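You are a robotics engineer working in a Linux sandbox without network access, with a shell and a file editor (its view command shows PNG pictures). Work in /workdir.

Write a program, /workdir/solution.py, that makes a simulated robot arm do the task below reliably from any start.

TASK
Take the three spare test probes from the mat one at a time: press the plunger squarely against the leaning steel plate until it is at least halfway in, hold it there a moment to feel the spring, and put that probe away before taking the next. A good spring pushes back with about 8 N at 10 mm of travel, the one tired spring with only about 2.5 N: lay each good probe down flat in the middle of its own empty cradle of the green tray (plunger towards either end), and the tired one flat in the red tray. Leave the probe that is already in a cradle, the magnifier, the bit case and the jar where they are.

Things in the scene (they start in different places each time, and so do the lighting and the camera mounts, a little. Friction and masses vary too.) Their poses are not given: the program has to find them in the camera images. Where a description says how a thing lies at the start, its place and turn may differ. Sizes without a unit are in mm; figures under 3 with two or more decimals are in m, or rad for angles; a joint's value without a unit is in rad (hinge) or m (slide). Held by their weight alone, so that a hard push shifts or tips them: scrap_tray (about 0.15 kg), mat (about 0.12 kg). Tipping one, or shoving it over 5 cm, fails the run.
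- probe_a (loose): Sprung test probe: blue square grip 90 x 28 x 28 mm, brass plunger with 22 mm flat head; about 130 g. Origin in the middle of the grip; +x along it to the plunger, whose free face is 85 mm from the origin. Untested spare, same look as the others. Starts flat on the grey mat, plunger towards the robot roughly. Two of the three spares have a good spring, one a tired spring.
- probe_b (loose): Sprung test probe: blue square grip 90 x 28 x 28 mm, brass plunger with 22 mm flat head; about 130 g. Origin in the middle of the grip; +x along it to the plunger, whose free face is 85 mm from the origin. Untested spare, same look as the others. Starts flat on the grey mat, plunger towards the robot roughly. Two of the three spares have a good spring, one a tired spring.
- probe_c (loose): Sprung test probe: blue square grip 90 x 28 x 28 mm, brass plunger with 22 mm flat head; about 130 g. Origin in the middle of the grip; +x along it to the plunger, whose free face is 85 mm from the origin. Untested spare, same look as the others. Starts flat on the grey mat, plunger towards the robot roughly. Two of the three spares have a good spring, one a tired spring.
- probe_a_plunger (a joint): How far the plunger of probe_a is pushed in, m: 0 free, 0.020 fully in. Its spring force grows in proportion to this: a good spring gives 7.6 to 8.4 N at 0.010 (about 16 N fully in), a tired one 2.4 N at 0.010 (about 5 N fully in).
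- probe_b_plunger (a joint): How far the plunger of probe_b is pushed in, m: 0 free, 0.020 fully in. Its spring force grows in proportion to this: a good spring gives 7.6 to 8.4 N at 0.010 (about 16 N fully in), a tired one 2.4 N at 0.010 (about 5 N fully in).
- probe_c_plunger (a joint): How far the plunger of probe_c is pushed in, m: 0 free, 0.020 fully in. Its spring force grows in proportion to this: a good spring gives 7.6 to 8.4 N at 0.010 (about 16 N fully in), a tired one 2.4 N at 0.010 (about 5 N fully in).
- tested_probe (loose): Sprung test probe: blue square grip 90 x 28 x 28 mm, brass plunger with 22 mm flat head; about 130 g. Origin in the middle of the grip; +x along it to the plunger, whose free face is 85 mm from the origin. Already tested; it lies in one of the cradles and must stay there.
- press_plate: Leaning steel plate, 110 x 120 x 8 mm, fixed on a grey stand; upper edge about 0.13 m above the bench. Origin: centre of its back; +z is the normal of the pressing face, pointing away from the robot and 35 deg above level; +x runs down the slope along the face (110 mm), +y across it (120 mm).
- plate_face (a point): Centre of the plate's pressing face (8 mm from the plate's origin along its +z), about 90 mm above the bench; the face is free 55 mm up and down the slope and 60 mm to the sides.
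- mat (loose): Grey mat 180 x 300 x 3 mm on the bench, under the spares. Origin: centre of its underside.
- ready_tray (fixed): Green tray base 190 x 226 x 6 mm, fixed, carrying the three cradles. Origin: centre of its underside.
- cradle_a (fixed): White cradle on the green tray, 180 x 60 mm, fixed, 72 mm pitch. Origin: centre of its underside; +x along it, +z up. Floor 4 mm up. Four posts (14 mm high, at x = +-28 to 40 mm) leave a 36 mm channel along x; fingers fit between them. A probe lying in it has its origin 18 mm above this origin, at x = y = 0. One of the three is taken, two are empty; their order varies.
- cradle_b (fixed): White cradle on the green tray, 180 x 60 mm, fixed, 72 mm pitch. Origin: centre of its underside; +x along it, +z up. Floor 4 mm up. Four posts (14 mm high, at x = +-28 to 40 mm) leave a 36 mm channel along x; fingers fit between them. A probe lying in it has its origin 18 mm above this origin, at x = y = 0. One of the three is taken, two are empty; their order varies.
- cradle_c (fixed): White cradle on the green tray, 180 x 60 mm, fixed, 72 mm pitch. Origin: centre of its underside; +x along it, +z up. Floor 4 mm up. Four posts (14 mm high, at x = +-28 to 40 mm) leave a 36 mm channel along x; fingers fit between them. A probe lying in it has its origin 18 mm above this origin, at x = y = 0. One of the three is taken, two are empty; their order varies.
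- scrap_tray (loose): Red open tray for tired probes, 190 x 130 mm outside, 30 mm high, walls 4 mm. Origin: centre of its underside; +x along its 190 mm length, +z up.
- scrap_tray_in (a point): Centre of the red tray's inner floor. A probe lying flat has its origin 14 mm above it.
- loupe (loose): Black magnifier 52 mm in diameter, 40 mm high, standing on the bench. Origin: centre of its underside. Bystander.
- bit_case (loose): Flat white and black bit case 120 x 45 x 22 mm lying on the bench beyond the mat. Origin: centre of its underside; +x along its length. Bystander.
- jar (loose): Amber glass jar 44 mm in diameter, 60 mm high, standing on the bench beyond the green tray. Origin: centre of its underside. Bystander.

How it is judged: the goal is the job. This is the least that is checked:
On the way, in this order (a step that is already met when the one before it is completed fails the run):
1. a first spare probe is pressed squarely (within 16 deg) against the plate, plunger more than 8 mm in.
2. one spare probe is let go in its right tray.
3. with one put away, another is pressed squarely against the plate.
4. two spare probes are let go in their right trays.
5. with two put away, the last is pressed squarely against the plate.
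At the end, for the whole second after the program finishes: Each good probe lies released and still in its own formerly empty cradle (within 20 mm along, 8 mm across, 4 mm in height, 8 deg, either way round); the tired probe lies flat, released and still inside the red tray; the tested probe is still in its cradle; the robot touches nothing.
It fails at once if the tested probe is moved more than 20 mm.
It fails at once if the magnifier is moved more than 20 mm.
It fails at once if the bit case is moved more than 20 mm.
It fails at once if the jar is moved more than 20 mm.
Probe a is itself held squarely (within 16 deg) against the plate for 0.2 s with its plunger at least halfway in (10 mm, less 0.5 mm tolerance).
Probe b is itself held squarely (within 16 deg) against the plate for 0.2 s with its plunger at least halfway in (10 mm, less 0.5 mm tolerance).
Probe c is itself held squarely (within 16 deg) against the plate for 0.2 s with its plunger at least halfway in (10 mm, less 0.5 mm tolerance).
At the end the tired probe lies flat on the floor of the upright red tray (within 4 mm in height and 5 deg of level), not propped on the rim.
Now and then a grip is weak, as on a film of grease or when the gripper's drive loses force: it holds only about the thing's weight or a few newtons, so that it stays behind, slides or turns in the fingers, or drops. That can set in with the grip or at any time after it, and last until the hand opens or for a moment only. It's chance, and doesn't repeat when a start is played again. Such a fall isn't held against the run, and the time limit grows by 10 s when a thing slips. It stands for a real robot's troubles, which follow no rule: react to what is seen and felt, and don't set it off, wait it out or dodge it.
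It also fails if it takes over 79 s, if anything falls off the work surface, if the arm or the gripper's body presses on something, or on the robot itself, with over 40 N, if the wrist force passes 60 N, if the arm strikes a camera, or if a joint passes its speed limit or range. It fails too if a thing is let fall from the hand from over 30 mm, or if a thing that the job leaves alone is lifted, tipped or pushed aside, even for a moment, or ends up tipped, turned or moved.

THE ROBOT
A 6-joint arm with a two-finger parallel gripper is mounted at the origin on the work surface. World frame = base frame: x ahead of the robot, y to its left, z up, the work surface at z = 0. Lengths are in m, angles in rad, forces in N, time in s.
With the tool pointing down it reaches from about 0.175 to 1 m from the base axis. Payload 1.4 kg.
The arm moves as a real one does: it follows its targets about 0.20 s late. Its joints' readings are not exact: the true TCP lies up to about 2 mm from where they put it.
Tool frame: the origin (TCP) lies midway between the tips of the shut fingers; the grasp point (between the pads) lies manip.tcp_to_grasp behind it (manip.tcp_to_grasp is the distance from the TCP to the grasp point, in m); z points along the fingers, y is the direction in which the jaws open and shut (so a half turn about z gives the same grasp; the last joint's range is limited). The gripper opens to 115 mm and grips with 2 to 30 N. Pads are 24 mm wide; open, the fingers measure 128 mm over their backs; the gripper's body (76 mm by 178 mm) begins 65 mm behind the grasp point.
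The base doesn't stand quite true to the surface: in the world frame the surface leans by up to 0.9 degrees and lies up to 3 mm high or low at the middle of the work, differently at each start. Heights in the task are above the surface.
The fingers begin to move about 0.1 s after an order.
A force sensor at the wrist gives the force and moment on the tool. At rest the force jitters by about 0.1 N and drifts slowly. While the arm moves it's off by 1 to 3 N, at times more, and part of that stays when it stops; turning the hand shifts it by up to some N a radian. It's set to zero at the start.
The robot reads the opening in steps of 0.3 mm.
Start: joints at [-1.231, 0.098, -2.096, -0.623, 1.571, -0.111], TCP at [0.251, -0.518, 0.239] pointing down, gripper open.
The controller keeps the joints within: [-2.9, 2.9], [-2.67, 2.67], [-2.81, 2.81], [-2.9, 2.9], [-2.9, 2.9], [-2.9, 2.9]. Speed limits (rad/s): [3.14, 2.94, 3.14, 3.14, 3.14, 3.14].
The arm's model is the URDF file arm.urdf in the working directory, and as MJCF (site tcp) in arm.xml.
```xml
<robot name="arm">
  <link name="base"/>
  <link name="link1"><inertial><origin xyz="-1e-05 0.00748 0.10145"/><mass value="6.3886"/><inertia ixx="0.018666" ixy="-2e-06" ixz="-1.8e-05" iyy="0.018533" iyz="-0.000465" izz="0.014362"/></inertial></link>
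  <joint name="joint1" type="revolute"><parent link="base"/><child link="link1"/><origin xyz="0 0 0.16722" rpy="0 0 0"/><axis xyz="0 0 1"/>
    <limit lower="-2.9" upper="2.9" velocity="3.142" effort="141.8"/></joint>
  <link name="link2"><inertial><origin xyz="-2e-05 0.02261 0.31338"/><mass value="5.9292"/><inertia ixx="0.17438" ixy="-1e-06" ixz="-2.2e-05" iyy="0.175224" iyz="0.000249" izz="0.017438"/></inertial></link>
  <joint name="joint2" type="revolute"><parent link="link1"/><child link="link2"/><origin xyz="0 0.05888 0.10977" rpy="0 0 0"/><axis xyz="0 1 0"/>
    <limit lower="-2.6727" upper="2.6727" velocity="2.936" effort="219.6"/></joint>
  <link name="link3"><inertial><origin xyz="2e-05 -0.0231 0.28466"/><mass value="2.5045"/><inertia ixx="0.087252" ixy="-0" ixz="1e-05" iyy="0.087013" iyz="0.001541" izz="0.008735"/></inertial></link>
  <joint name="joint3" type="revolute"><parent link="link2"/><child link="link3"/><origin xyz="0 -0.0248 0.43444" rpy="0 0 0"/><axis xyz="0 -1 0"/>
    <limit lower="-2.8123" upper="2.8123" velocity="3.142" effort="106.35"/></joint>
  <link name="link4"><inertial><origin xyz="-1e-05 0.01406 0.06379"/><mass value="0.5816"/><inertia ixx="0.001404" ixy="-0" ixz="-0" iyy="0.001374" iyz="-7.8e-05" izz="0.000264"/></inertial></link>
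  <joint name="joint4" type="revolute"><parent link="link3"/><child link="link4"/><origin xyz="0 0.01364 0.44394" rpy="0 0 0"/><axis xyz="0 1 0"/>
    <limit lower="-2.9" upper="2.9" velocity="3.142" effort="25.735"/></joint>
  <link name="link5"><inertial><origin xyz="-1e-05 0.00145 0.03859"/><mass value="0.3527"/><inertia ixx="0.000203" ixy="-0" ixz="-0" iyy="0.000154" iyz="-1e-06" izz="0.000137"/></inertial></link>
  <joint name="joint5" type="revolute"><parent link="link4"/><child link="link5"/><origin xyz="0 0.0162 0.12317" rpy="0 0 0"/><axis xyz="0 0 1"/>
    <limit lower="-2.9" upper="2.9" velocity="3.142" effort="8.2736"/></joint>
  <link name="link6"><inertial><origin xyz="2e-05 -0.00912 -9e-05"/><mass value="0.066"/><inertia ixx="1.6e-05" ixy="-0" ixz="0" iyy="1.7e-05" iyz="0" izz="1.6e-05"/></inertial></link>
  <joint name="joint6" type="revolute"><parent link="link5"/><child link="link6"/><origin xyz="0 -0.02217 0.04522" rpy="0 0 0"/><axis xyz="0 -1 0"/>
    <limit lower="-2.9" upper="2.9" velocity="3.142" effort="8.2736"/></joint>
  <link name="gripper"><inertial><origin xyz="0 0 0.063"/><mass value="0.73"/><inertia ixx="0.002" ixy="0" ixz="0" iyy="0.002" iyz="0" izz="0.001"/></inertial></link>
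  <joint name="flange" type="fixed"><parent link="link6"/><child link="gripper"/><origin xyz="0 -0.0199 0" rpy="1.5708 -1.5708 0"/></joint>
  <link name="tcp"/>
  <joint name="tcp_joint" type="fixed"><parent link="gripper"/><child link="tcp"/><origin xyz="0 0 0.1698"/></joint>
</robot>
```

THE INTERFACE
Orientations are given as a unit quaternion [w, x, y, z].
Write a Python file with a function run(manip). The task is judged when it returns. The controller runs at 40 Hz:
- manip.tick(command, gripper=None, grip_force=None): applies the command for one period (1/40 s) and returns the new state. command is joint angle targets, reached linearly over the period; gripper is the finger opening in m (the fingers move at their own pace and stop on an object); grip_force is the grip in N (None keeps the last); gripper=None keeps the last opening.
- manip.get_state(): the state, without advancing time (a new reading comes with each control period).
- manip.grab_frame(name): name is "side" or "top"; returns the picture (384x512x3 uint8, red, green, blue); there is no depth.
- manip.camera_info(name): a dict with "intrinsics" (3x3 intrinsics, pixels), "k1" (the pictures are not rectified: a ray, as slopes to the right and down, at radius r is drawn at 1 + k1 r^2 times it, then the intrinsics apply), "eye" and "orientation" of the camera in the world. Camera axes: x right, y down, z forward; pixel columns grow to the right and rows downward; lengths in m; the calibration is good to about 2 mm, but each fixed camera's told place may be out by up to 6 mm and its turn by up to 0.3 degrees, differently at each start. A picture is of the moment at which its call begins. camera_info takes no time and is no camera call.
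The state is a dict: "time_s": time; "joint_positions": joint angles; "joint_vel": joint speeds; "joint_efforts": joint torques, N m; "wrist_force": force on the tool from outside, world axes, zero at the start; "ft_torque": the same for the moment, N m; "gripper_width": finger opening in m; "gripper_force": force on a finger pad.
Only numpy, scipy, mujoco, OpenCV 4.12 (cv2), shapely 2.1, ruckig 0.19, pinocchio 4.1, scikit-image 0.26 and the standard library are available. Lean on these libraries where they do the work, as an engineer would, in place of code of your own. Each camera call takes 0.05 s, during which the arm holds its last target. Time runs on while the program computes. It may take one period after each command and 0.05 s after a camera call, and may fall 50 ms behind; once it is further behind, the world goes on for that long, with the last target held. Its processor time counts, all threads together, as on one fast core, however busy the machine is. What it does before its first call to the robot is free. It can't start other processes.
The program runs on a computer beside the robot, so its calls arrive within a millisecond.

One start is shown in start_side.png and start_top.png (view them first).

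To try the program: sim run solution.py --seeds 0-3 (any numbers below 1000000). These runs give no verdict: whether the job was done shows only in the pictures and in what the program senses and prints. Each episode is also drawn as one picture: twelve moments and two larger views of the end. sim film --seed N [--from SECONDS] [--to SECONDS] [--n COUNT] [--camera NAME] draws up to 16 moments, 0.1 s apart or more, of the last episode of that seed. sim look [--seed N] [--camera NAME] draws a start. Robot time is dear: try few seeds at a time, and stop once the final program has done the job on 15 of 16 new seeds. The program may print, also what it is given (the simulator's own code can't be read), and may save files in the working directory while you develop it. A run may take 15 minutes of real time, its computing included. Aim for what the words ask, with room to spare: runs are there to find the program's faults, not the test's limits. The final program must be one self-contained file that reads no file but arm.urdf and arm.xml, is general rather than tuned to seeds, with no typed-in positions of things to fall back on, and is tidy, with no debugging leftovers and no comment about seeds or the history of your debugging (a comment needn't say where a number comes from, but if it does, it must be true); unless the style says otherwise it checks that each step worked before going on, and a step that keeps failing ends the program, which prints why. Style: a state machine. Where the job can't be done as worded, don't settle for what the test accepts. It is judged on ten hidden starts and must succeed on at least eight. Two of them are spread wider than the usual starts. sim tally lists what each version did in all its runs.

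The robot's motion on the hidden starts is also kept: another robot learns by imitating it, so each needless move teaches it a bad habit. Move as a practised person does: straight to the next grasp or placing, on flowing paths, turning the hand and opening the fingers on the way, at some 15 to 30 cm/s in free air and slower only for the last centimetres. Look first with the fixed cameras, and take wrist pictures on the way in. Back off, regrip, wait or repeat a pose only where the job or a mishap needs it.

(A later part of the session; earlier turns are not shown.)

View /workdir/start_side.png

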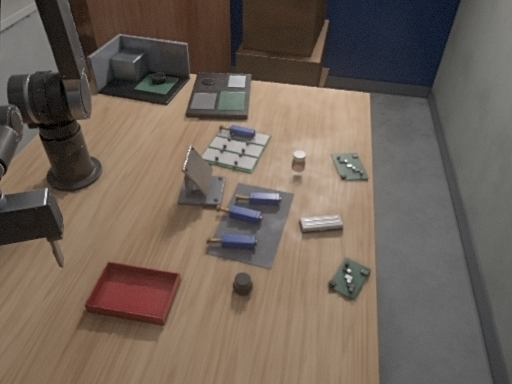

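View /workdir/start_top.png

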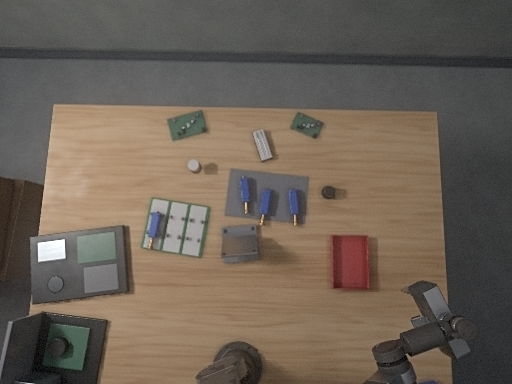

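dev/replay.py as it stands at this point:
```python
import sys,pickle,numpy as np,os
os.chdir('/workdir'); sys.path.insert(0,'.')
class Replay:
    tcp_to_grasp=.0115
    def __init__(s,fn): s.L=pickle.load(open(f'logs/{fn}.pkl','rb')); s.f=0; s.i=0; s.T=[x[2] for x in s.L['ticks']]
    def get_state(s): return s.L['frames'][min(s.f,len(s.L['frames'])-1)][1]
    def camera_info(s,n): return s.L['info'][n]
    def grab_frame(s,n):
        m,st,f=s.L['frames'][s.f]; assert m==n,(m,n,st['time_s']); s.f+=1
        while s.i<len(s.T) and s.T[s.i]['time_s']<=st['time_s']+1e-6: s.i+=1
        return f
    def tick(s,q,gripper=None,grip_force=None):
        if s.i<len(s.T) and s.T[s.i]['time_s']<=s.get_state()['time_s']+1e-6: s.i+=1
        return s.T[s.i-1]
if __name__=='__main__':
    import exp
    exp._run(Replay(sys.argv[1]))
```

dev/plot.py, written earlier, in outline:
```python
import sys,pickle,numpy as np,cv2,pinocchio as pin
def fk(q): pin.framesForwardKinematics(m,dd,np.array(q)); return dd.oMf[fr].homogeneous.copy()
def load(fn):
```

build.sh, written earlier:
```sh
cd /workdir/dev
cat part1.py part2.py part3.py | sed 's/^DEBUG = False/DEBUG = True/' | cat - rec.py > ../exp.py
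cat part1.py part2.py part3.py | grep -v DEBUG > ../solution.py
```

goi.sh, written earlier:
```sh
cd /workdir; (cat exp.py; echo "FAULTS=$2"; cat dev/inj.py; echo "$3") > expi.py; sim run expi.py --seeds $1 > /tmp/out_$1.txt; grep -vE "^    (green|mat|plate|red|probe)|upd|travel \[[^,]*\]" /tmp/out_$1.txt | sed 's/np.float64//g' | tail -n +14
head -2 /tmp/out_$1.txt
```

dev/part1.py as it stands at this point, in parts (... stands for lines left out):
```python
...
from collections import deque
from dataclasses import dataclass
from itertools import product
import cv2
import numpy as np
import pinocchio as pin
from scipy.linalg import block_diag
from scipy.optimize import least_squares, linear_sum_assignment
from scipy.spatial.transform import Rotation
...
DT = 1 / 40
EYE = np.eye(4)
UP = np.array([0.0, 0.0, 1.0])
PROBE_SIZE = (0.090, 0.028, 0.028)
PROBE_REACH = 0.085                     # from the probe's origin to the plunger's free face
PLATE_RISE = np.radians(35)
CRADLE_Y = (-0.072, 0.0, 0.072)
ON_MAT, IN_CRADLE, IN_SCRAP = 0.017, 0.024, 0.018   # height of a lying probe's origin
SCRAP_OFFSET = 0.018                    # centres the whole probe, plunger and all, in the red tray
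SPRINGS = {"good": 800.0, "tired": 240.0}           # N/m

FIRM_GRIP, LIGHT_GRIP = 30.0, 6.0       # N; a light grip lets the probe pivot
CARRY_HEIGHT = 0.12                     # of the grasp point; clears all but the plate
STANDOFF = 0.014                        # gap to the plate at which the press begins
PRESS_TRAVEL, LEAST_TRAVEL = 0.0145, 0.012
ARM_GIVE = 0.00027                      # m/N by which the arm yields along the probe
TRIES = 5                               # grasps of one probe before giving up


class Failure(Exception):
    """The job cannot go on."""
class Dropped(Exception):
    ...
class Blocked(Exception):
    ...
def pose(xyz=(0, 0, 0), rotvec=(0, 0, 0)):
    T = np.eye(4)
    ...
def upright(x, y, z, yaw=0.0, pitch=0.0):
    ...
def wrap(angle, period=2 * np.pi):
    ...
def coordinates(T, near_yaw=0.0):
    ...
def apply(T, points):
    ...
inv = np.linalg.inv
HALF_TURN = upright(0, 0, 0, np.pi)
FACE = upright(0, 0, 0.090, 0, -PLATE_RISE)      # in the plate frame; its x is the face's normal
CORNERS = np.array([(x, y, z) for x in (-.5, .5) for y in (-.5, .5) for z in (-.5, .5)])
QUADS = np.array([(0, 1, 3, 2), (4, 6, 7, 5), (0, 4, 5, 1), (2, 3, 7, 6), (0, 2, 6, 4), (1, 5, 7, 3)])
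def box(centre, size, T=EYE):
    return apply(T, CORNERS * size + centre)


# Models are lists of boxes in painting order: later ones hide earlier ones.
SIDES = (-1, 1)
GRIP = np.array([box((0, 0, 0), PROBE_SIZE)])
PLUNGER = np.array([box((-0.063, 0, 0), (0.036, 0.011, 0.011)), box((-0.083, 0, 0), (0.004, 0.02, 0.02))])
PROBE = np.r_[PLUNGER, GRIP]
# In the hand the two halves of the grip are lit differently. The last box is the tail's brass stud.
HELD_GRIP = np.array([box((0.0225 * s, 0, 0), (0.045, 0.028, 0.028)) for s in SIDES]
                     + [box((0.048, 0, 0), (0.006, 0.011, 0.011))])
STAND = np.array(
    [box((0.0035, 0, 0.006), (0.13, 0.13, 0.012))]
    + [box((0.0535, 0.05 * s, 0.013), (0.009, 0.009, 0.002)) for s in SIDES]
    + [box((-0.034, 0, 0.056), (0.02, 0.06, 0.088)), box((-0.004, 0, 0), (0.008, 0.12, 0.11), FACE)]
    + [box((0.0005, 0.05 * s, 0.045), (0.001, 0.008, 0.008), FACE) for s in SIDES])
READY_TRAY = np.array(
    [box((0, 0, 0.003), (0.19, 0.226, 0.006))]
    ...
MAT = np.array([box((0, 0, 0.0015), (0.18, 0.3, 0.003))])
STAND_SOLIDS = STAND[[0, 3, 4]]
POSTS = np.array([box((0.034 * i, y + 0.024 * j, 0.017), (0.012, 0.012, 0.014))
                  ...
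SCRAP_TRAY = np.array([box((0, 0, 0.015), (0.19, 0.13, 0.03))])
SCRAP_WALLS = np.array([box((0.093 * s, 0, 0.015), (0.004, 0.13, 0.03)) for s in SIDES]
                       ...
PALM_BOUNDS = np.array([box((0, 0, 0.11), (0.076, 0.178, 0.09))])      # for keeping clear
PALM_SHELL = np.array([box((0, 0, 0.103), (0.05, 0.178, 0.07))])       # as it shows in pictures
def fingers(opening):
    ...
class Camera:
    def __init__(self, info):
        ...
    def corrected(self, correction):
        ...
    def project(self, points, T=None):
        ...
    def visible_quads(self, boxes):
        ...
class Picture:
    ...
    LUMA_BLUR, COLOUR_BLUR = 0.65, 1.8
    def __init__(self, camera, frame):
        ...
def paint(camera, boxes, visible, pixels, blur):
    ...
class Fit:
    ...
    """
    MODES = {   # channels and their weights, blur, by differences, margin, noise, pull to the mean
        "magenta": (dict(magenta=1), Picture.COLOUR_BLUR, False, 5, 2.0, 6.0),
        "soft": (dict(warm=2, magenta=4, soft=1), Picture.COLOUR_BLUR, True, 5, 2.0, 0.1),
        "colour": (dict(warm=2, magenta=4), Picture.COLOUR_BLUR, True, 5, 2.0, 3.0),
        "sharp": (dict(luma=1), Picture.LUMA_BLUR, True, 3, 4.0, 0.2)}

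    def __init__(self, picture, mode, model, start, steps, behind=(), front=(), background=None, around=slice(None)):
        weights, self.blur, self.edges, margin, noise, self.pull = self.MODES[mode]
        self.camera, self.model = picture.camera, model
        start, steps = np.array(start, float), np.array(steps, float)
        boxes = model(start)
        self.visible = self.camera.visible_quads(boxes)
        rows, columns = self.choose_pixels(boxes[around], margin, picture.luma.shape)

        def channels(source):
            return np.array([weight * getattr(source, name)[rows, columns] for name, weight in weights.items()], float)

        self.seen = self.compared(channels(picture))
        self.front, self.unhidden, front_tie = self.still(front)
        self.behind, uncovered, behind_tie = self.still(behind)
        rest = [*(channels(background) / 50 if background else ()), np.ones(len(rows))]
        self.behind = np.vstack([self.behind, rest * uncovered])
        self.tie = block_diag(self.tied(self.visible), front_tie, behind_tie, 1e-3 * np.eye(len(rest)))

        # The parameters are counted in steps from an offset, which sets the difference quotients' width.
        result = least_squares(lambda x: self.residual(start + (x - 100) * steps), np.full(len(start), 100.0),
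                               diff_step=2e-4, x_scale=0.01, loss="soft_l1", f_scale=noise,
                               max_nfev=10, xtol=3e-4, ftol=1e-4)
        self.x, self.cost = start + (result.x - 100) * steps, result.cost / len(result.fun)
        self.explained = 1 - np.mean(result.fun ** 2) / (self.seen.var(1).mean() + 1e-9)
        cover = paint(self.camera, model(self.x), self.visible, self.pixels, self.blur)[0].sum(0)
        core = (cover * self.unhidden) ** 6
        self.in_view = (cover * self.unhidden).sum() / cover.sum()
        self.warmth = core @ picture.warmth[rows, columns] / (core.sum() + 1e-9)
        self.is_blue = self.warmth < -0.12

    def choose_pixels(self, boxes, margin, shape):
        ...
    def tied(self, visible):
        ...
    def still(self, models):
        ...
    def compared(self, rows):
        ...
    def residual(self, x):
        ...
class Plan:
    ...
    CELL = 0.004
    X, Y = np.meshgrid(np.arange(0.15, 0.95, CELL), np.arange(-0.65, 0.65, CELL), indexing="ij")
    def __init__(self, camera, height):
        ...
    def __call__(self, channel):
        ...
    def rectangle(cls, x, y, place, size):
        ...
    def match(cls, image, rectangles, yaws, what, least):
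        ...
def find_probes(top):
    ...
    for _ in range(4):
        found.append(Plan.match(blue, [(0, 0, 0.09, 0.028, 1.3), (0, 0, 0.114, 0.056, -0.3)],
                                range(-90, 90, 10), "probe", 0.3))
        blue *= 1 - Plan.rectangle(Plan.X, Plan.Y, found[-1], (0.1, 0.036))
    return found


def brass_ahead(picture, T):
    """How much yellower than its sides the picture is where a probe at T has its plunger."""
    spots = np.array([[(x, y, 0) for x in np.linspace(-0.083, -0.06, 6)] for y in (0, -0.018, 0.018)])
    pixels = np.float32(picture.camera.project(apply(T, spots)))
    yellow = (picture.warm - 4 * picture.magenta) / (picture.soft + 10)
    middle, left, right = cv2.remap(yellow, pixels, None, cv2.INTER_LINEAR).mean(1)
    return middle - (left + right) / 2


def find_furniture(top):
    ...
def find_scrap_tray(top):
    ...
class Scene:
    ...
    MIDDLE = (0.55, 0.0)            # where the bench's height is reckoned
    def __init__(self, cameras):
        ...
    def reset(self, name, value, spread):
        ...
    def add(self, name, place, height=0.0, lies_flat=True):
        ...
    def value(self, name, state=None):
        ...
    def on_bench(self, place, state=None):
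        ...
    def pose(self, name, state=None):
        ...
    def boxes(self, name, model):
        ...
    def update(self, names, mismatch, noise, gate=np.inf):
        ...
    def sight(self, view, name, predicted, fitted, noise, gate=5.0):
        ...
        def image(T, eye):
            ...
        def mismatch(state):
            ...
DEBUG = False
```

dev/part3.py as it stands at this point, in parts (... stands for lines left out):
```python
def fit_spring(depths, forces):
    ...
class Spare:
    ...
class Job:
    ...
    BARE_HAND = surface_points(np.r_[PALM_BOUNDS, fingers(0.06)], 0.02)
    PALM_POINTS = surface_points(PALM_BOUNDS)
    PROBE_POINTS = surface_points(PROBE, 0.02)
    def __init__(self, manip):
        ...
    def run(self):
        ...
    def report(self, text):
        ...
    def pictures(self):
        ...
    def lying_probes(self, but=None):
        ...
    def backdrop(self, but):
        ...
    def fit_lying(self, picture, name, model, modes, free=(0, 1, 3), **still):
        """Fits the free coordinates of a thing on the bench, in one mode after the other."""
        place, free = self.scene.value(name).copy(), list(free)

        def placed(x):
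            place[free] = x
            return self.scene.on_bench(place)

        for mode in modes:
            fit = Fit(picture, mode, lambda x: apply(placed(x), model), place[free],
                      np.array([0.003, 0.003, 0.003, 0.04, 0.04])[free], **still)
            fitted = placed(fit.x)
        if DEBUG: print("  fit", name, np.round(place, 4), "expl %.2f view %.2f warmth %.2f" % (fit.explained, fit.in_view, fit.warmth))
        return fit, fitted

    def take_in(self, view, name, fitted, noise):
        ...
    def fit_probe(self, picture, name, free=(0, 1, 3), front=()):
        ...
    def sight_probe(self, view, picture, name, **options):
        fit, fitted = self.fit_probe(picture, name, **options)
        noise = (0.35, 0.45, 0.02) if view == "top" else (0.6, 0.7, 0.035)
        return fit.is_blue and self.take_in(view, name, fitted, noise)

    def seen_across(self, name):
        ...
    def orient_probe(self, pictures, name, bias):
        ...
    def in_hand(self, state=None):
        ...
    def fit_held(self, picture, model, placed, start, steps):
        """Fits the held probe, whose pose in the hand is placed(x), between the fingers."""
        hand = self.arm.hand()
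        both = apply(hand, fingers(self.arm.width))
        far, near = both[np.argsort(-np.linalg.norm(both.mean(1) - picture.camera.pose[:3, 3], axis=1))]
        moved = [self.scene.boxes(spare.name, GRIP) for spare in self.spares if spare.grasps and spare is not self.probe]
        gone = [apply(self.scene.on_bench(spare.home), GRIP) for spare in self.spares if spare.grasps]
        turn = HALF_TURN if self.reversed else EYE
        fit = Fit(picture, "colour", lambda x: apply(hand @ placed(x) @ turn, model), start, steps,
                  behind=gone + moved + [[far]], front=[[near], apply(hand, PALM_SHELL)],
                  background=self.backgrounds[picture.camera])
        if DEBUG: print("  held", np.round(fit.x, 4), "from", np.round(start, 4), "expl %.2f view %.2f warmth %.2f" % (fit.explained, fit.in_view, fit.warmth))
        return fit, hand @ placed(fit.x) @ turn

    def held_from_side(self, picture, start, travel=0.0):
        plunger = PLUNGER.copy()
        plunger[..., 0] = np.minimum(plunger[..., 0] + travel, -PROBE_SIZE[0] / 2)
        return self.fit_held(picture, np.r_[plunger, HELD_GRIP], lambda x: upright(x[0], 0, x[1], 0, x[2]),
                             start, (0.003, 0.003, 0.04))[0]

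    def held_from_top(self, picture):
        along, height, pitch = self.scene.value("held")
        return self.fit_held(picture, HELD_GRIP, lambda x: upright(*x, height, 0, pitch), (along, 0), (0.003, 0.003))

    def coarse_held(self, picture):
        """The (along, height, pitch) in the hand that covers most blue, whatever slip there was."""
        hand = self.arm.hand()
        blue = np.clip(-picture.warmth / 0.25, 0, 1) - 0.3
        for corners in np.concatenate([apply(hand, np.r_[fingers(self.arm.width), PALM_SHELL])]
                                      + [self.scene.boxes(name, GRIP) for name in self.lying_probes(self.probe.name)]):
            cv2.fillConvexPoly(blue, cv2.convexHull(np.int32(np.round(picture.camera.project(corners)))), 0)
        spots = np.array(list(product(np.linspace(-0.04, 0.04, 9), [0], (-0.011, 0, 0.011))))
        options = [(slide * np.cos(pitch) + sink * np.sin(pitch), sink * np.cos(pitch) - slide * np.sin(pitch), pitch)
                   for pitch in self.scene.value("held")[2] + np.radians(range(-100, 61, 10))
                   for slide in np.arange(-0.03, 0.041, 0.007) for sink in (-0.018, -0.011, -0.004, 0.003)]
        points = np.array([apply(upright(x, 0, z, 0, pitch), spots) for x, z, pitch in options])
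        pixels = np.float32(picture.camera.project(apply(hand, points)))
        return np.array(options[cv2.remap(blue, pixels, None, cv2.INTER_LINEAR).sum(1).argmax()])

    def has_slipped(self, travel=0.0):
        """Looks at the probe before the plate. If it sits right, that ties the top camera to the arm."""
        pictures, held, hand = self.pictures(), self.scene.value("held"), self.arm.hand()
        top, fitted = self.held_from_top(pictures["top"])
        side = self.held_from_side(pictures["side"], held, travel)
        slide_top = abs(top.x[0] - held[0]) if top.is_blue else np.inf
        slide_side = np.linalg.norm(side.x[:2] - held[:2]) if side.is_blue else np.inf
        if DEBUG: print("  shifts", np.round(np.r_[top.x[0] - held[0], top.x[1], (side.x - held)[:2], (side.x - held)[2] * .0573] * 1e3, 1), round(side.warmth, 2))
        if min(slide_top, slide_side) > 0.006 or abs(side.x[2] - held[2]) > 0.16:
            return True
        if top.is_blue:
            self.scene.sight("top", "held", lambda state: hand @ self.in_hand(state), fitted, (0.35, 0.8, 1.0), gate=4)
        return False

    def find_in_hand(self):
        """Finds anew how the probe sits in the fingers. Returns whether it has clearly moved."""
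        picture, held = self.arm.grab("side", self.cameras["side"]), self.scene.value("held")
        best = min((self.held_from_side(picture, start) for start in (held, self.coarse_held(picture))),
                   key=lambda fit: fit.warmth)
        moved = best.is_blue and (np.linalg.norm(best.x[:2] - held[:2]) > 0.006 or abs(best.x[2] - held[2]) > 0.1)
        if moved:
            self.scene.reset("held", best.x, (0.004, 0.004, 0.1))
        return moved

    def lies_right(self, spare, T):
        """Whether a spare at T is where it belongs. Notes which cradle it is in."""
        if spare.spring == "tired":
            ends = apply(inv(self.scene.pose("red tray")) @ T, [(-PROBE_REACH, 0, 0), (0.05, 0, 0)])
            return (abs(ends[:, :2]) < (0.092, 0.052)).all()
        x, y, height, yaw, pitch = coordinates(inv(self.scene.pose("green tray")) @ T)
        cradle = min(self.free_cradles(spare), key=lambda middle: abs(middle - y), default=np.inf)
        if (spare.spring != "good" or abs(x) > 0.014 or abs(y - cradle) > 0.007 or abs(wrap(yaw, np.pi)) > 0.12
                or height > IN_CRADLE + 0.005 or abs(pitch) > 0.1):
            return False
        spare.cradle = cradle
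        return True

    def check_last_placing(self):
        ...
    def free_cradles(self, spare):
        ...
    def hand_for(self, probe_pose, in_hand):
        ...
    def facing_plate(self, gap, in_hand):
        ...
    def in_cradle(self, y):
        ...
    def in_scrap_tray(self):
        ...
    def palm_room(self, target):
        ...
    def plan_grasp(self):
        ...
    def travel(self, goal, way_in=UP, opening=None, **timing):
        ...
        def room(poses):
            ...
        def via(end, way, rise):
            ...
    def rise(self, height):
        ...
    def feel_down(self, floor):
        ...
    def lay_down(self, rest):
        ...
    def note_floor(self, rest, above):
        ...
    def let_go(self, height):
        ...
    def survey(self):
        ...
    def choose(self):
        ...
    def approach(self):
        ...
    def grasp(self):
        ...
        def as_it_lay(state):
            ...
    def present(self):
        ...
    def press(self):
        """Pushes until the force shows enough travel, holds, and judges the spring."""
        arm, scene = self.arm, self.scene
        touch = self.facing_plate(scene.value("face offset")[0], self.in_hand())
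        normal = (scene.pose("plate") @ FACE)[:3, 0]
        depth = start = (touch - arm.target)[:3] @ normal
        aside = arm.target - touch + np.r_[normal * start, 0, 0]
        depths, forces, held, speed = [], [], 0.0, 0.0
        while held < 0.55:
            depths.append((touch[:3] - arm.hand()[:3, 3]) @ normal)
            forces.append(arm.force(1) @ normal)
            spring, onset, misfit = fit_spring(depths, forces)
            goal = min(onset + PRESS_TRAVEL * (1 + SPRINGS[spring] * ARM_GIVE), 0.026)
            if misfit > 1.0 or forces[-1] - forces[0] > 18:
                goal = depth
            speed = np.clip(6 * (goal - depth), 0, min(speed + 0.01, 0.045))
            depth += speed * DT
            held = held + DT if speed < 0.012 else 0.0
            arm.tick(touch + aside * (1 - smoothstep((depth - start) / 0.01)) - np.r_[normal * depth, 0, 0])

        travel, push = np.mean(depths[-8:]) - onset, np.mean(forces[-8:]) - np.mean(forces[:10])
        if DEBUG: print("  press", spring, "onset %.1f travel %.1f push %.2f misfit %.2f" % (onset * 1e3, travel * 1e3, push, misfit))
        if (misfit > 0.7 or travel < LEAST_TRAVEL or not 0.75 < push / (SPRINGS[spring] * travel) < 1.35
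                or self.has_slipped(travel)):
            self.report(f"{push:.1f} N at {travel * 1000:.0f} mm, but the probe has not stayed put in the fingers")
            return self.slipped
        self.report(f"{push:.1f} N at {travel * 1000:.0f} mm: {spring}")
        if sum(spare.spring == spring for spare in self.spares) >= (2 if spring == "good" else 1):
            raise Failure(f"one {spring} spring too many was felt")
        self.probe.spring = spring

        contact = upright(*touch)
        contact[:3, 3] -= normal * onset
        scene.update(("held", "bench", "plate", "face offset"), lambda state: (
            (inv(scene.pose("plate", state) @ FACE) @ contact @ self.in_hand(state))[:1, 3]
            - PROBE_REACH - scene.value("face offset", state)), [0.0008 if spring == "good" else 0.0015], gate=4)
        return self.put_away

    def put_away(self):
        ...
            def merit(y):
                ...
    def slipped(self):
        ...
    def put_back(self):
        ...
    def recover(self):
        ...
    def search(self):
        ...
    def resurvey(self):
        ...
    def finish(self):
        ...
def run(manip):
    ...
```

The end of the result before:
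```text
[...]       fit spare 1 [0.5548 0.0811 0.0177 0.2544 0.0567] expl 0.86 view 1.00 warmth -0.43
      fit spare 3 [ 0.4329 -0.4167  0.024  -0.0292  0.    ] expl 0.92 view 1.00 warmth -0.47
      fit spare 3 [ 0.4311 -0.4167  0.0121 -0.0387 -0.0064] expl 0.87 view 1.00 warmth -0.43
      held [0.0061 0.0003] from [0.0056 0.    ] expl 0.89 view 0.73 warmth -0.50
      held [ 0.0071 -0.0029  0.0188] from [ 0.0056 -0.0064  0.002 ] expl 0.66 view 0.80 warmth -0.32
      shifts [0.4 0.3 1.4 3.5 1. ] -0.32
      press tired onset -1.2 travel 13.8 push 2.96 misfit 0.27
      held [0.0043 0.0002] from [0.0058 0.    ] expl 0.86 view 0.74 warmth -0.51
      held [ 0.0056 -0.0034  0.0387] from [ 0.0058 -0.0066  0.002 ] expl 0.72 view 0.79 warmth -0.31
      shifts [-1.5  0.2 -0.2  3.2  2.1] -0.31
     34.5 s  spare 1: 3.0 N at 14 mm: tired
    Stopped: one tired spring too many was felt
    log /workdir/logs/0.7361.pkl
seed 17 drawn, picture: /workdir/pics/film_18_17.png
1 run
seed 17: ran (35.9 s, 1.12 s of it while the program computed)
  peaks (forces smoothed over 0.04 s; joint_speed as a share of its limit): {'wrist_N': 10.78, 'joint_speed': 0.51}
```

```bash
cd /workdir/dev; cp ../logs/0.7361.pkl ../logs/slide17.pkl; cat > t16.py <<'E'
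from replay import *
import exp; from exp import *
from dev.plot import plot
exp.DEBUG=False
np.set_printoptions(precision=2,suppress=True,linewidth=250,sign=' ',floatmode='fixed')
orig=Job.has_slipped; n=[0]; rows=[]; ims=[]
fs=exp.fit_spring; last=[]
def f2(d,f): last[:]=[np.array(d),np.array(f)]; return fs(d,f)
exp.fit_spring=f2
def hs(self,travel=0.):
    m=self.arm.manip; f=m.f; pics=self.pictures(); m.f=f; held=self.scene.value('held').copy(); n[0]+=1
    if n[0]<=2:
      A=np.arange(-.012,.025,.003)
      t=self.held_from_top(pics['top'])[0]; s=self.held_from_side(pics['side'],held,travel)
      print('top ',np.array([np.mean(t.residual(np.array([held[0]+a,t.x[1]]))**2) for a in A]))
      print('side',np.array([np.mean(s.residual(held+(a,0,0))**2) for a in A]))
      for v,F in(('top',t),('side',s)):
        c=self.cameras[v]; fr=m.L['frames'][f+(v=='side')][2]; u=c.project(self.arm.hand()[:3,3]).astype(int); z=8
        im=cv2.resize(fr[u[1]-30:u[1]+25,u[0]-28:u[0]+27,::-1],None,fx=z,fy=z,interpolation=cv2.INTER_CUBIC)
        for q in c.project(F.model(F.x)):
            for k in QUADS: cv2.polylines(im,[np.int32((q[k]-u+(28.5,30.5))*z)],True,(0,0,255))
        ims.append(im)
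    if travel: rows.append(('F',last[0]*1e3,last[1]))
    return orig(self,travel)
Job.has_slipped=hs
exp._run(Replay('slide17')); plot(rows,W=1760,H=250); cv2.imwrite('/tmp/m.png',np.vstack([np.hstack(ims),cv2.imread('/tmp/m.png')]))
E
OMP_NUM_THREADS=1 python3 t16.py
```

View /tmp/m.png

```text
top  [ 16.33  14.92  15.07  15.45  15.94  17.46  21.03  26.97  34.72  43.01  50.21  55.00  56.85]
side [ 22.75  20.49  19.51  19.32  19.53  20.00  20.87  22.50  24.78  26.93  28.25  28.72  28.72]
top  [ 46.16  33.60  22.76  15.70  13.49  15.34  19.00  22.14  23.81  24.79  26.59  30.14  35.39]
side [ 41.68  37.79  32.93  27.63  23.14  20.70  20.42  21.23  22.04  22.36  22.46  23.04  24.29]
  7.6 s  spare 3: 4.7 N at 21 mm: tired
 11.3 s  spare 3: put away
 17.6 s  spare 2: 10.6 N at 14 mm: good
 20.2 s  spare 2: put away
 24.4 s  spare 1: lost from the fingers
 34.5 s  spare 1: 3.0 N at 14 mm: tired
Stopped: one tired spring too many was felt
```

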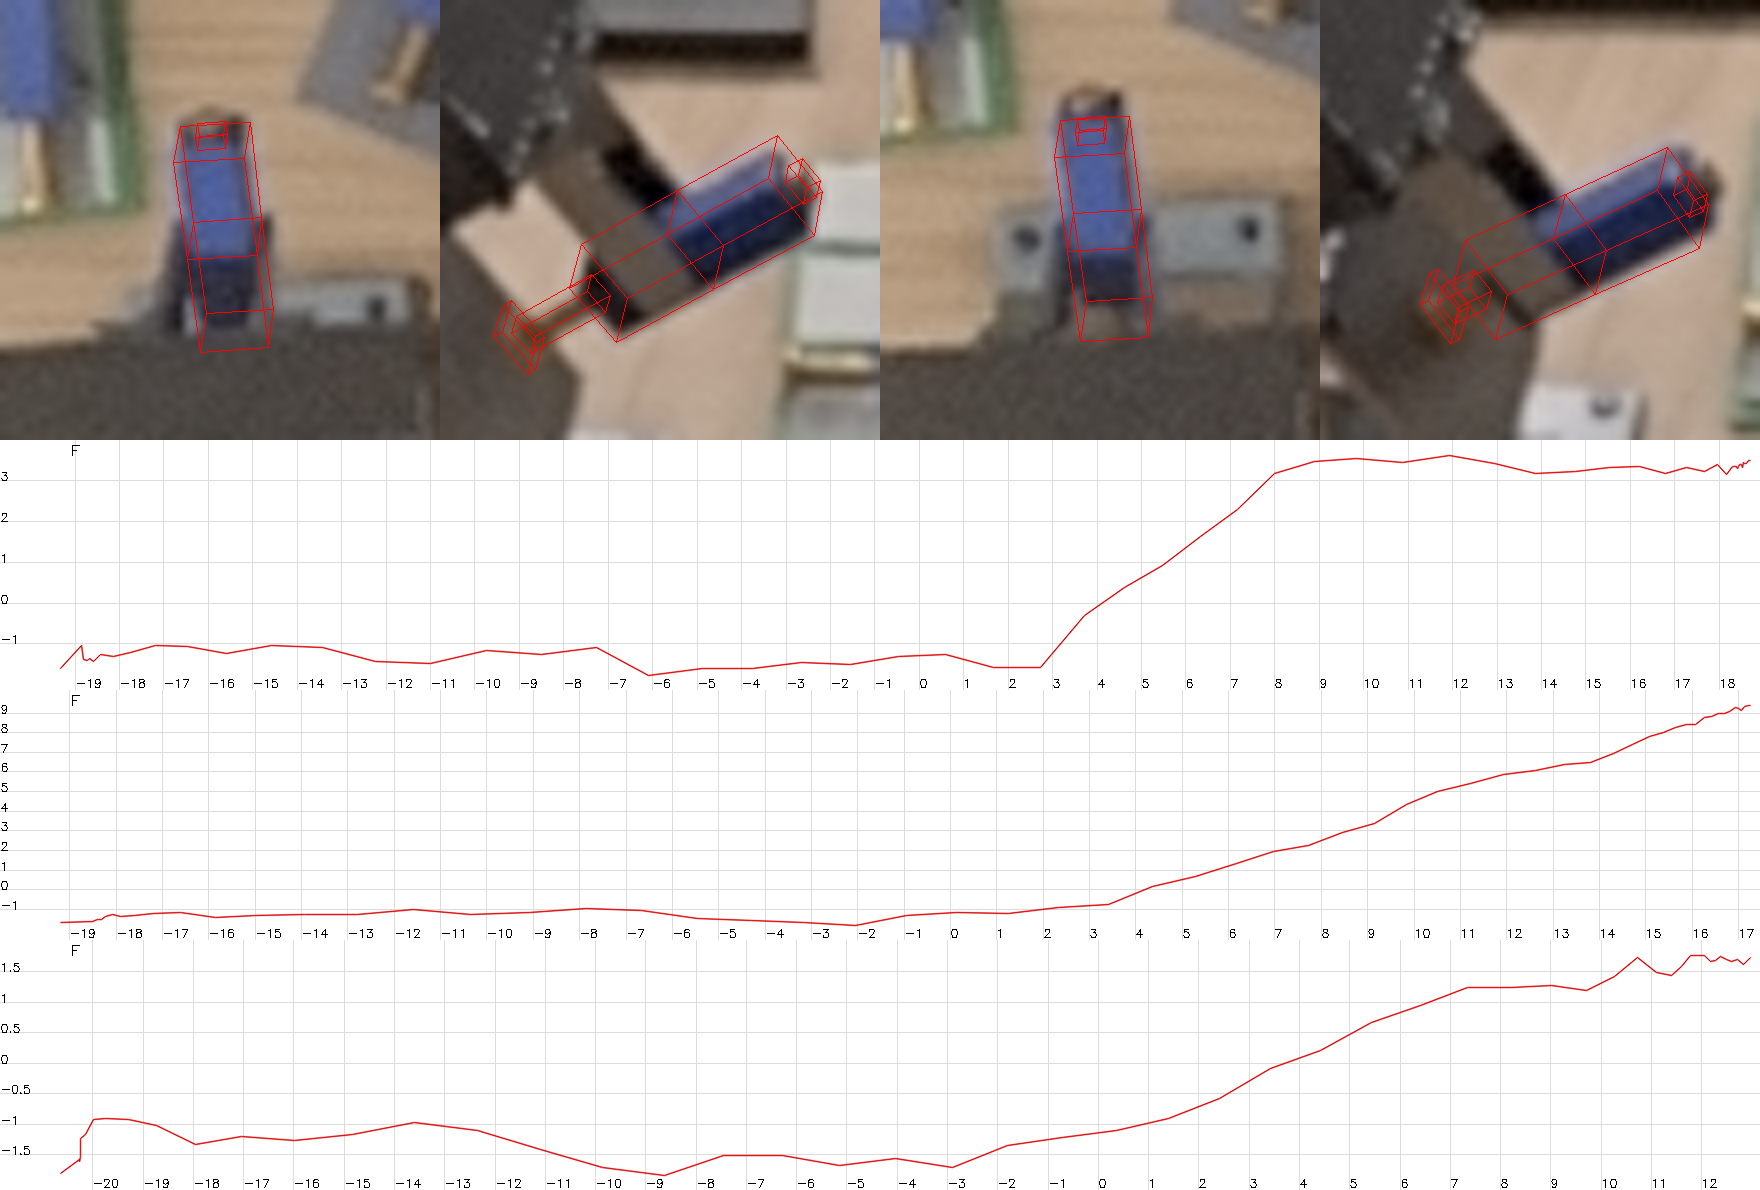

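```bash
cd /workdir/dev; cat > t17.py <<'E'
from replay import *
import exp; from exp import *
exp.DEBUG=False
np.set_printoptions(precision=1,suppress=True,linewidth=250,sign=' ',floatmode='fixed')
Fit.MODES['w']=(dict(warmth=50),1.8,False,5,3.,6.)
Fit.MODES['we']=(dict(warmth=200),1.8,True,5,3.,1.)
Fit.MODES['wel']=(dict(warmth=200,soft=1),1.8,True,5,3.,1.)
Fit.MODES['sharp2']=(dict(luma=1),.65,True,3,4.,2.)
orig=Job.has_slipped; R={}; ONE=np.r_[GRIP,HELD_GRIP[2:]]
F0=exp.Fit; cur={}
class F1(F0):
    def __init__(s,p,mode,model,*a,**k):
        if cur and cur['tail']:
            # pixels only round the tail
            s.tail=model(np.array(a[0],float))[-2]; s.tail=np.array([s.tail+np.r_[[1]*4,[0]*4][:,None]*(s.tail[4]-s.tail[0])*.75+np.r_[[0]*4,[1]*4][:,None]*(s.tail[4]-s.tail[0])*.12])
        super().__init__(p,cur.get('mode',mode),model,*a,**k)
    def choose_pixels(s,b,*a): return super().choose_pixels(getattr(s,'tail',b),*a)
exp.Fit=F1; G0=HELD_GRIP; pre=[None]
def hs(self,travel=0.):
    m=self.arm.manip; f=m.f; pics=self.pictures(); m.f=f; held=self.scene.value('held').copy(); exp.HELD_GRIP=ONE
    for tail in(0,1):
      for md in('colour','soft','w','we','wel','magenta'):
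        cur.update(mode=md,tail=tail)
        R.setdefault(('top',tail,md),[]).append((self.held_from_top(pics['top'])[0].x-(held[0],0))*1e3)
        if not tail: R.setdefault(('side',tail,md),[]).append((self.held_from_side(pics['side'],held,travel).x-held)*(1e3,1e3,57.3))
    cur.clear(); exp.HELD_GRIP=G0
    # keep the estimate unchanged between the two looks so that they can be compared
    self.pictures(); return False
Job.has_slipped=hs; Job.report=lambda s,t:None
for fn in sys.argv[1:]:
    try: exp._run(Replay(fn))
    except AssertionError as e: print(e)
for k in sorted(R):
    a=np.array(R[k]); sl=a[1]-a[0]; a=a[2:]; d=a[1::2]-a[::2]; print(k,'SLIDE',sl,'mean',a.mean(0),'std',a.std(0),'max',abs(a).max(0),'diff mean',d.mean(0),'max',abs(d).max(0),len(a))
E
OMP_NUM_THREADS=1 python3 t17.py slide17 0.7540 0.7657 0.7246
```

```text
Stopped: one tired spring too many was felt
All three spares are tested and put away.
All three spares are tested and put away.
All three spares are tested and put away.
('side', 0, 'colour') SLIDE [ 0.7 -2.2  3.6] mean [ 2.4  1.0  1.9] std [ 2.8  3.4  1.0] max [ 7.5  6.7  3.6] diff mean [-1.2  0.6  0.5] max [ 2.8  1.7  2.3] 22
('side', 0, 'magenta') SLIDE [ 6.2 -2.8  4.4] mean [ 4.7  1.9  2.7] std [ 4.1  3.8  2.6] max [ 12.2   7.3   7.6] diff mean [-1.0  0.7  0.4] max [ 8.9  2.4  3.8] 22
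('side', 0, 'soft') SLIDE [ 4.6 -1.2  1.6] mean [ 3.2  1.2  2.3] std [ 3.2  3.6  1.4] max [ 8.3  7.6  4.5] diff mean [-1.5  0.2  0.3] max [ 4.8  1.5  2.3] 22
('side', 0, 'w') SLIDE [ 1.7 -1.1  0.9] mean [ 4.0  0.5  2.3] std [ 2.4  4.1  3.7] max [ 9.0  9.6  8.0] diff mean [-2.5  1.8  0.1] max [ 5.7  5.9  3.7] 22
('side', 0, 'we') SLIDE [-3.8 -1.5  2.6] mean [ 3.1  1.5  0.9] std [ 2.6  4.6  2.4] max [  8.4  11.7   4.9] diff mean [-1.3  1.2  0.9] max [ 4.6  5.2  3.6] 22
('side', 0, 'wel') SLIDE [ 3.4 -0.6  2.8] mean [ 2.8  1.6  0.9] std [ 2.6  4.2  2.0] max [ 7.3  9.9  4.4] diff mean [-1.0  0.2  1.3] max [ 4.1  1.9  3.0] 22
('top', 0, 'colour') SLIDE [-4.0  1.1] mean [ 2.1  0.2] std [ 2.8  2.7] max [ 5.9  4.4] diff mean [ 2.0  0.2] max [ 6.0  0.9] 22
('top', 0, 'magenta') SLIDE [-3.4  1.4] mean [-2.4  0.8] std [ 4.6  2.8] max [ 8.5  4.8] diff mean [-2.3  0.3] max [ 13.8   1.0] 22
('top', 0, 'soft') SLIDE [ 2.8  0.4] mean [ 2.9 -0.3] std [ 3.1  2.7] max [ 6.7  3.8] diff mean [ 0.5  0.2] max [ 6.7  0.9] 22
('top', 0, 'w') SLIDE [-8.0  1.3] mean [-1.1  0.1] std [ 4.3  2.9] max [ 12.2   4.1] diff mean [ 2.8 -0.0] max [ 11.3   1.4] 22
('top', 0, 'we') SLIDE [-8.7  1.0] mean [ 4.0 -0.6] std [ 1.1  3.0] max [ 5.9  4.7] diff mean [-0.2  0.1] max [ 1.4  1.3] 22
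('top', 0, 'wel') SLIDE [-7.0  0.8] mean [ 3.2 -0.5] std [ 1.5  2.9] max [ 5.3  4.6] diff mean [ 0.2  0.0] max [ 3.1  1.2] 22
('top', 1, 'colour') SLIDE [-2.7  1.1] mean [ 2.0  0.2] std [ 2.5  2.8] max [ 5.8  4.6] diff mean [ 1.2  0.3] max [ 4.8  1.0] 22
('top', 1, 'magenta') SLIDE [-0.9  1.1] mean [-2.2  0.9] std [ 3.7  2.8] max [ 7.2  5.0] diff mean [-2.1  0.3] max [ 11.8   1.0] 22
('top', 1, 'soft') SLIDE [ 4.6  0.3] mean [ 3.3 -0.3] std [ 3.0  2.8] max [ 7.0  3.8] diff mean [-0.6  0.2] max [ 2.6  1.0] 22
('top', 1, 'w') SLIDE [-7.5  1.3] mean [ 1.6 -0.2] std [ 1.6  2.9] max [ 4.7  4.1] diff mean [ 0.3  0.4] max [ 5.2  1.5] 22
('top', 1, 'we') SLIDE [-8.6  1.1] mean [ 4.3 -0.5] std [ 1.1  3.0] max [ 6.1  4.4] diff mean [-0.3  0.3] max [ 1.3  1.4] 22
('top', 1, 'wel') SLIDE [-7.1  1.0] mean [ 3.6 -0.6] std [ 1.3  2.9] max [ 5.5  4.4] diff mean [ 0.1  0.2] max [ 2.8  1.4] 22
```

```bash
cd /workdir/dev; cat > t18.py <<'E'
from replay import *
import exp; from exp import *
exp.DEBUG=False
orig=Job.has_slipped; S=[]
def hs(self,travel=0.):
    m=self.arm.manip; f=m.f; pics=self.pictures(); m.f=f; T=self.arm.hand()@self.in_hand(); row=[]
    for j,v in enumerate(('top','side')):
        a,b=np.meshgrid(np.arange(-.02,.1,.0004),np.arange(.012,-.012,-.0004)); pts=np.dstack([a,b,a*0]) if v=='top' else np.dstack([a,a*0,b])
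        px=np.float32(self.cameras[v].project(apply(T,pts)))
        for im in (np.uint8(np.clip(m.L['frames'][f+j][2][...,::-1]*1.4,0,255)),np.dstack([np.uint8(np.clip(pics[v].warmth*170+150,0,255))]*3)):
            im=cv2.remap(im,px,None,cv2.INTER_LINEAR); im[:,162]=(0,0,255); im[-2:]=255*bool(travel); row.append(im)
    S.append(np.hstack(row)); self.pictures(); return False
Job.has_slipped=hs; Job.report=lambda s,t:None
for fn in sys.argv[1:]: exp._run(Replay(fn))
cv2.imwrite('/tmp/m.png',np.vstack(S))
E
OMP_NUM_THREADS=1 python3 t18.py slide17 0.7540 0.7657 0.7246
```

View /tmp/m.png

```text
Stopped: one tired spring too many was felt
All three spares are tested and put away.
All three spares are tested and put away.
All three spares are tested and put away.
```

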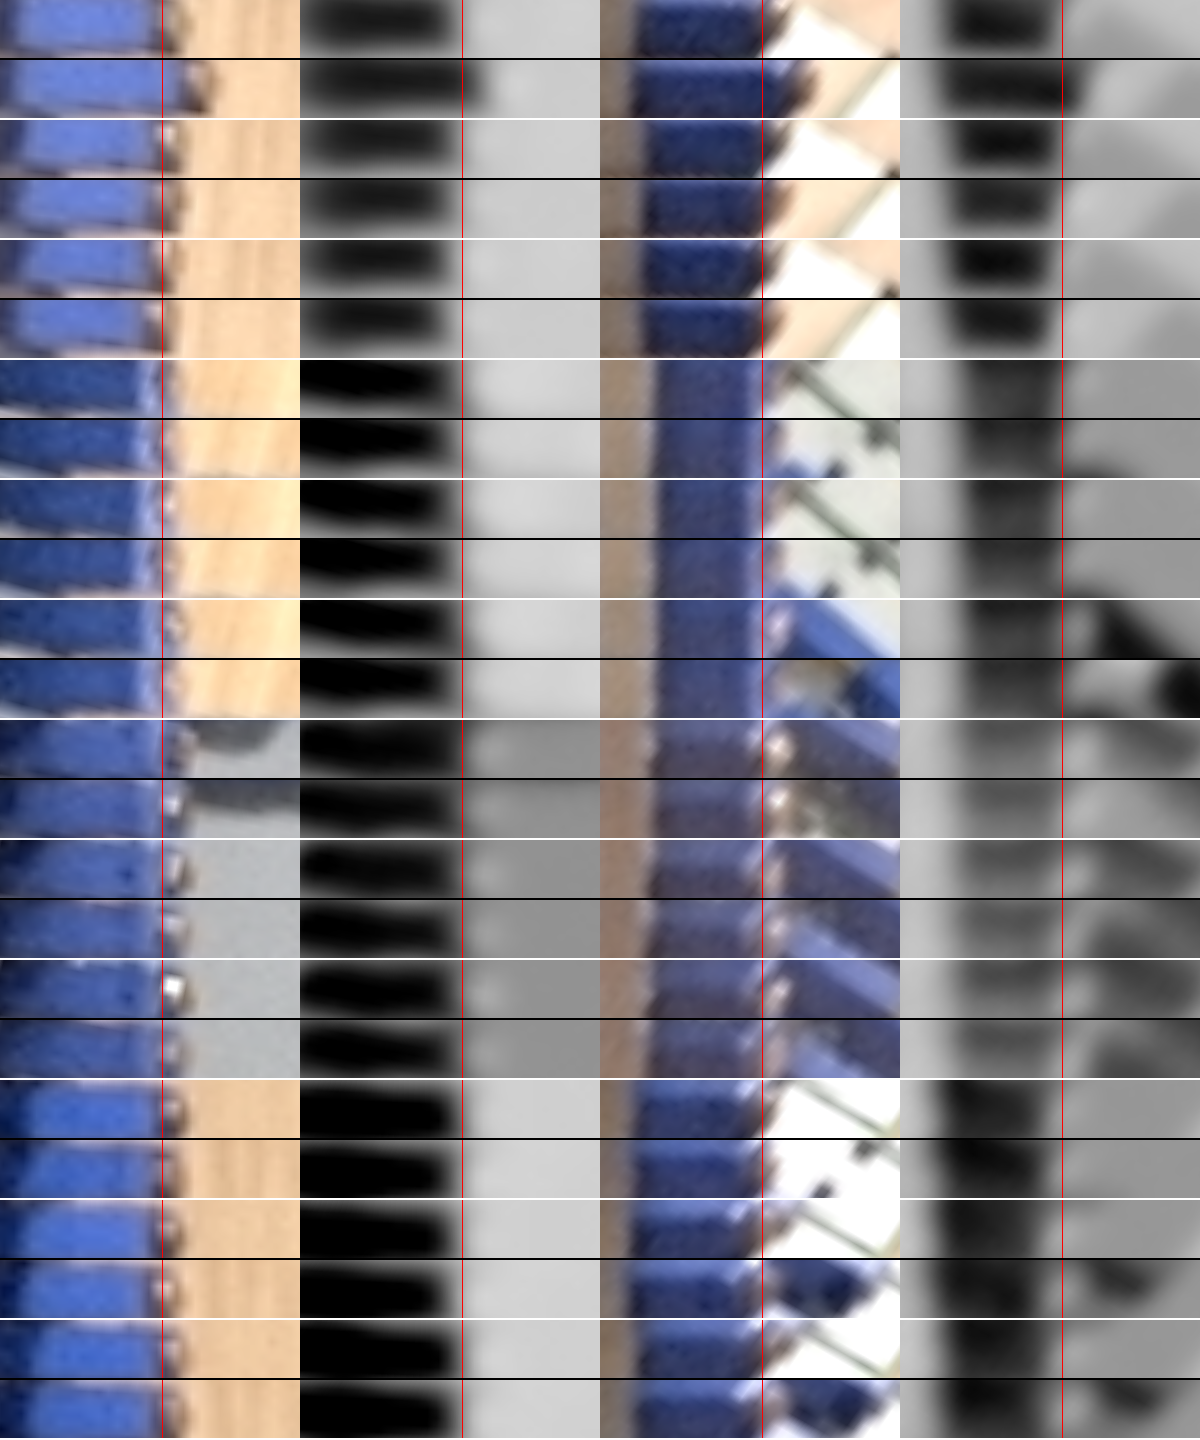

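```bash
cd /workdir/dev; python3 - <<'E'
s=open('part1.py').read()
def rep(a,b,c):
    global s
    i=s.index(a); j=s.index(b,i); s=s[:i]+c+s[j:]
rep('# In the hand the two','STAND = np','STUDDED_GRIP = np.r_[GRIP, [box((0.048, 0, 0), (0.006, 0.011, 0.011))]]     # with the brass stud in its tail\n')
s=s.replace('PRESS_TRAVEL, LEAST_TRAVEL = 0.0145, 0.012','PRESS_TRAVEL, LEAST_TRAVEL = 0.015, 0.012')
s=s.replace('''def brass_ahead(''','''def tail_shift(picture, T):
    """How much further back the blue of a probe ends in the picture than it would at T."""
    along = np.arange(0.015, 0.085, 0.0005)
    pixels = np.float32(picture.camera.project(apply(T, along[:, None] * (1, 0, 0))))
    warmth = cv2.remap(picture.warmth, pixels[None], None, cv2.INTER_LINEAR)[0]
    bluest = np.minimum.accumulate(warmth)
    ended = (bluest < -0.12) & (warmth > bluest / 2)
    return along[ended.argmax()] - 0.040 if ended.any() else np.inf     # blur and stud cost the blue 5 mm


def brass_ahead(''')
s=s.replace(', background=None, around=slice(None)):',', background=None):').replace('boxes[around]','boxes')
open('part1.py','w').write(s)
s=open('part3.py').read()
s=s.replace('HELD_GRIP','STUDDED_GRIP')
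rep('    def held_from_top','    def coarse_held','')
rep('    def has_slipped','    def lies_right','''    def has_slipped(self, travel=0.0):
        """Looks at the probe before the plate. If it sits right, that ties the top camera to the arm."""
        pictures, hand = self.pictures(), self.arm.hand()
        along, height, pitch = held = self.scene.value("held")
        top, _ = self.fit_held(pictures["top"], STUDDED_GRIP, lambda x: upright(*x, height, 0, pitch),
                               (along, 0), (0.003, 0.003))
        seen = hand @ upright(along, top.x[1], height, 0, pitch)
        shifts = tail_shift(pictures["top"], seen), tail_shift(pictures["side"], hand @ self.in_hand())
        turn = self.held_from_side(pictures["side"], held, travel).x[2] - pitch
        if DEBUG: print("  shifts", np.round(np.r_[shifts, top.x[1], turn * .0573] * 1e3, 1))
        if np.abs(shifts).sum() > 0.011 or abs(turn) > 0.17:
            return True
        self.scene.sight("top", "held", lambda state: hand @ self.in_hand(state), seen @ upright(shifts[0], 0, 0),
                         (0.35, 0.7, 1.0), gate=4)
        return False

    def find_in_hand(self):
        """Finds anew how the probe sits in the fingers. Returns whether it has clearly moved."""
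        picture, held = self.arm.grab("side", self.cameras["side"]), self.scene.value("held")
        fit = self.held_from_side(picture, self.coarse_held(picture))
        moved = fit.is_blue and (np.linalg.norm(fit.x[:2] - held[:2]) > 0.007 or abs(fit.x[2] - held[2]) > 0.12)
        if moved:
            self.scene.reset("held", fit.x, (0.004, 0.004, 0.1))
        return moved

''')
s=s.replace('return fit, hand @ placed(fit.x) @ turn','return fit').replace('top, _ = self.fit_held','top = self.fit_held').replace('start, (0.003, 0.003, 0.04))[0]','start, (0.003, 0.003, 0.04))').replace('''pitch),
                               (along, 0)''','''pitch),
                            (along, 0)''')
s=s.replace('''        travel, push = np.mean(depths[-8:]) - onset, np.mean(forces[-8:]) - np.mean(forces[:10])
''','''        travel = np.mean(depths[-8:]) - onset
        push = np.mean(forces[-8:]) - np.mean(forces[:max(np.sum(np.array(depths) < onset), 1)])
''')
s=s.replace('if (misfit > 0.7 or travel < LEAST_TRAVEL or not','if (misfit > 0.55 or travel < LEAST_TRAVEL or not').replace('if misfit > 1.0 or','if misfit > 0.8 or')
s=s.replace('''            raise Failure(f"one {spring} spring too many was felt")
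''','''            self.report(f"that would be one {spring} spring too many")
            return self.slipped
''')
s=s.replace('min(speed + 0.01, 0.045)','min(speed + 0.01, 0.045 if depth < 0 else 0.035)')
open('part3.py','w').write(s)
E
sh build.sh; for f in slide17 0.7540 0.7657 0.7246; do OMP_NUM_THREADS=1 python3 replay.py $f 2>&1 | grep -E "shifts|Error"; done; sh goi.sh 17 "[('press',1,0,'weak'),('present',3,1.2,'drop'),('put_away',2,0.9,'drop')]" | grep -v " held"
```

```text
  shifts [-1.  -0.5  2.4  1.1]
AssertionError: ('top', 'side', 7.55)
  shifts [-1.5  3.5  2.1  3.6]
  shifts [-2.   4.   1.1  3.4]
  shifts [-2.   1.5 -0.2  2.3]
  shifts [-1.5  3.5  0.8  3. ]
  shifts [1.  3.5 0.  2.7]
  shifts [-1.5  5.   0.5  2.2]
  shifts [ 4.   0.  -0.1  1.2]
  shifts [ 0.5 -0.5 -0.2  1.6]
  shifts [ 1.   0.  -1.   1.2]
  shifts [ 1.   0.5 -0.9  2.8]
  shifts [ 0.   1.  -0.2  0.9]
  shifts [ 0.   0.  -0.6  3.3]
  shifts [ 0.5 -3.5 -2.7  1.7]
  shifts [-2.  -1.5 -0.7  1.8]
  shifts [ 0.  -3.  -0.6  0.8]
  shifts [-2.5 -1.5 -0.2  1.1]
  shifts [ 0.5 -1.5 -0.6  0.6]
  shifts [-1.  -2.  -0.2  1.2]
      fit green tray [0.5983 0.2501 0.     0.1266 0.    ] expl 0.50 view 0.83 warmth 0.04
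      shifts [-1.5 -0.5  2.4  1.2]
      INJECT press weak 5.8
      press tired onset -3.7 travel 21.4 push 4.69 misfit 0.68
      7.5 s  spare 3: 4.7 N at 21 mm, but the probe has not stayed put in the fingers
      touch above 2.9 mm
      fit spare 3 [ 0.5307 -0.205   0.017  -0.5666  0.    ] expl 0.70 view 0.99 warmth -0.28
      shifts [-4.5 -5.   0.1  1. ]
      press good onset -1.0 travel 14.3 push 11.55 misfit 0.21
      shifts [-4.  -3.5  0.7  1.2]
     15.9 s  spare 3: 11.5 N at 14 mm: good
      touch above 2.0 mm
     18.6 s  spare 3: put away
      fit spare 3 [0.6022 0.2491 0.024  0.1229 0.    ] expl 0.91 view 1.00 warmth -0.51
      PLACED top [ 1.1  1.1 24.  -0.2  0. ]
      INJECT present drop 22.2
     21.4 s  spare 1: lost from the fingers
      fit spare 1 [ 0.6512 -0.0237  0.017  -0.3711  0.    ] expl 0.76 view 1.00 warmth -0.57
      shifts [-2.5 -3.   0.7 -0.4]
      press tired onset 1.0 travel 14.9 push 3.54 misfit 0.22
      shifts [-3.  -2.5  0.8  0.9]
     26.6 s  spare 1: 3.5 N at 15 mm: tired
      INJECT put_away drop 27.5
     28.0 s  spare 1: lost from the fingers
      fit red tray [ 0.4013 -0.4172  0.     -0.029   0.    ] expl 0.94 view 1.00 warmth 0.83
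      fit spare 1 [ 0.4933 -0.0533  0.024   0.1425  0.    ] expl 0.96 view 1.00 warmth -0.54
      fit spare 1 [ 0.4938 -0.0533  0.0181  0.1427 -0.0133] expl 0.69 view 1.00 warmth -0.21
      touch above 2.6 mm
     36.7 s  spare 1: put away
      fit spare 1 [ 0.4202 -0.4172  0.018  -0.0273  0.    ] expl 0.91 view 1.00 warmth -0.47
      PLACED top [18.9  0.6 18.   1.4 -0. ]
      shifts [-1.5 -1.   0.4  0.4]
      press good onset 3.3 travel 14.0 push 10.75 misfit 0.70
     43.1 s  spare 2: 10.8 N at 14 mm, but the probe has not stayed put in the fingers
      touch above 0.3 mm
      fit spare 2 [ 0.6443 -0.079   0.017  -0.3759  0.    ] expl 0.64 view 0.97 warmth -0.54
      shifts [-1.  -1.5  0.9  0.3]
      press good onset 1.0 travel 14.1 push 11.02 misfit 0.30
      shifts [-1.5 -1.5  1.2  0.6]
     51.4 s  spare 2: 11.0 N at 14 mm: good
      touch above 1.0 mm
     54.2 s  spare 2: put away
      fit spare 2 [0.5949 0.3251 0.024  0.124  0.    ] expl 0.68 view 0.31 warmth -0.61
      fit spare 2 [0.5936 0.319  0.024  0.1628 0.    ] expl 0.86 view 1.00 warmth -0.49
      PLACED side [ 0.3 72.4 24.  41.2 -0. ]
    All three spares are tested and put away.
    log /workdir/logs/0.7361.pkl
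seed 17 drawn, picture: /workdir/pics/film_19_17.png
1 run
seed 17: ran (56.5 s, 0.8 s of it while the program computed)
  peaks (forces smoothed over 0.04 s; joint_speed as a share of its limit): {'wrist_N': 11.3, 'joint_speed': 0.5}
```

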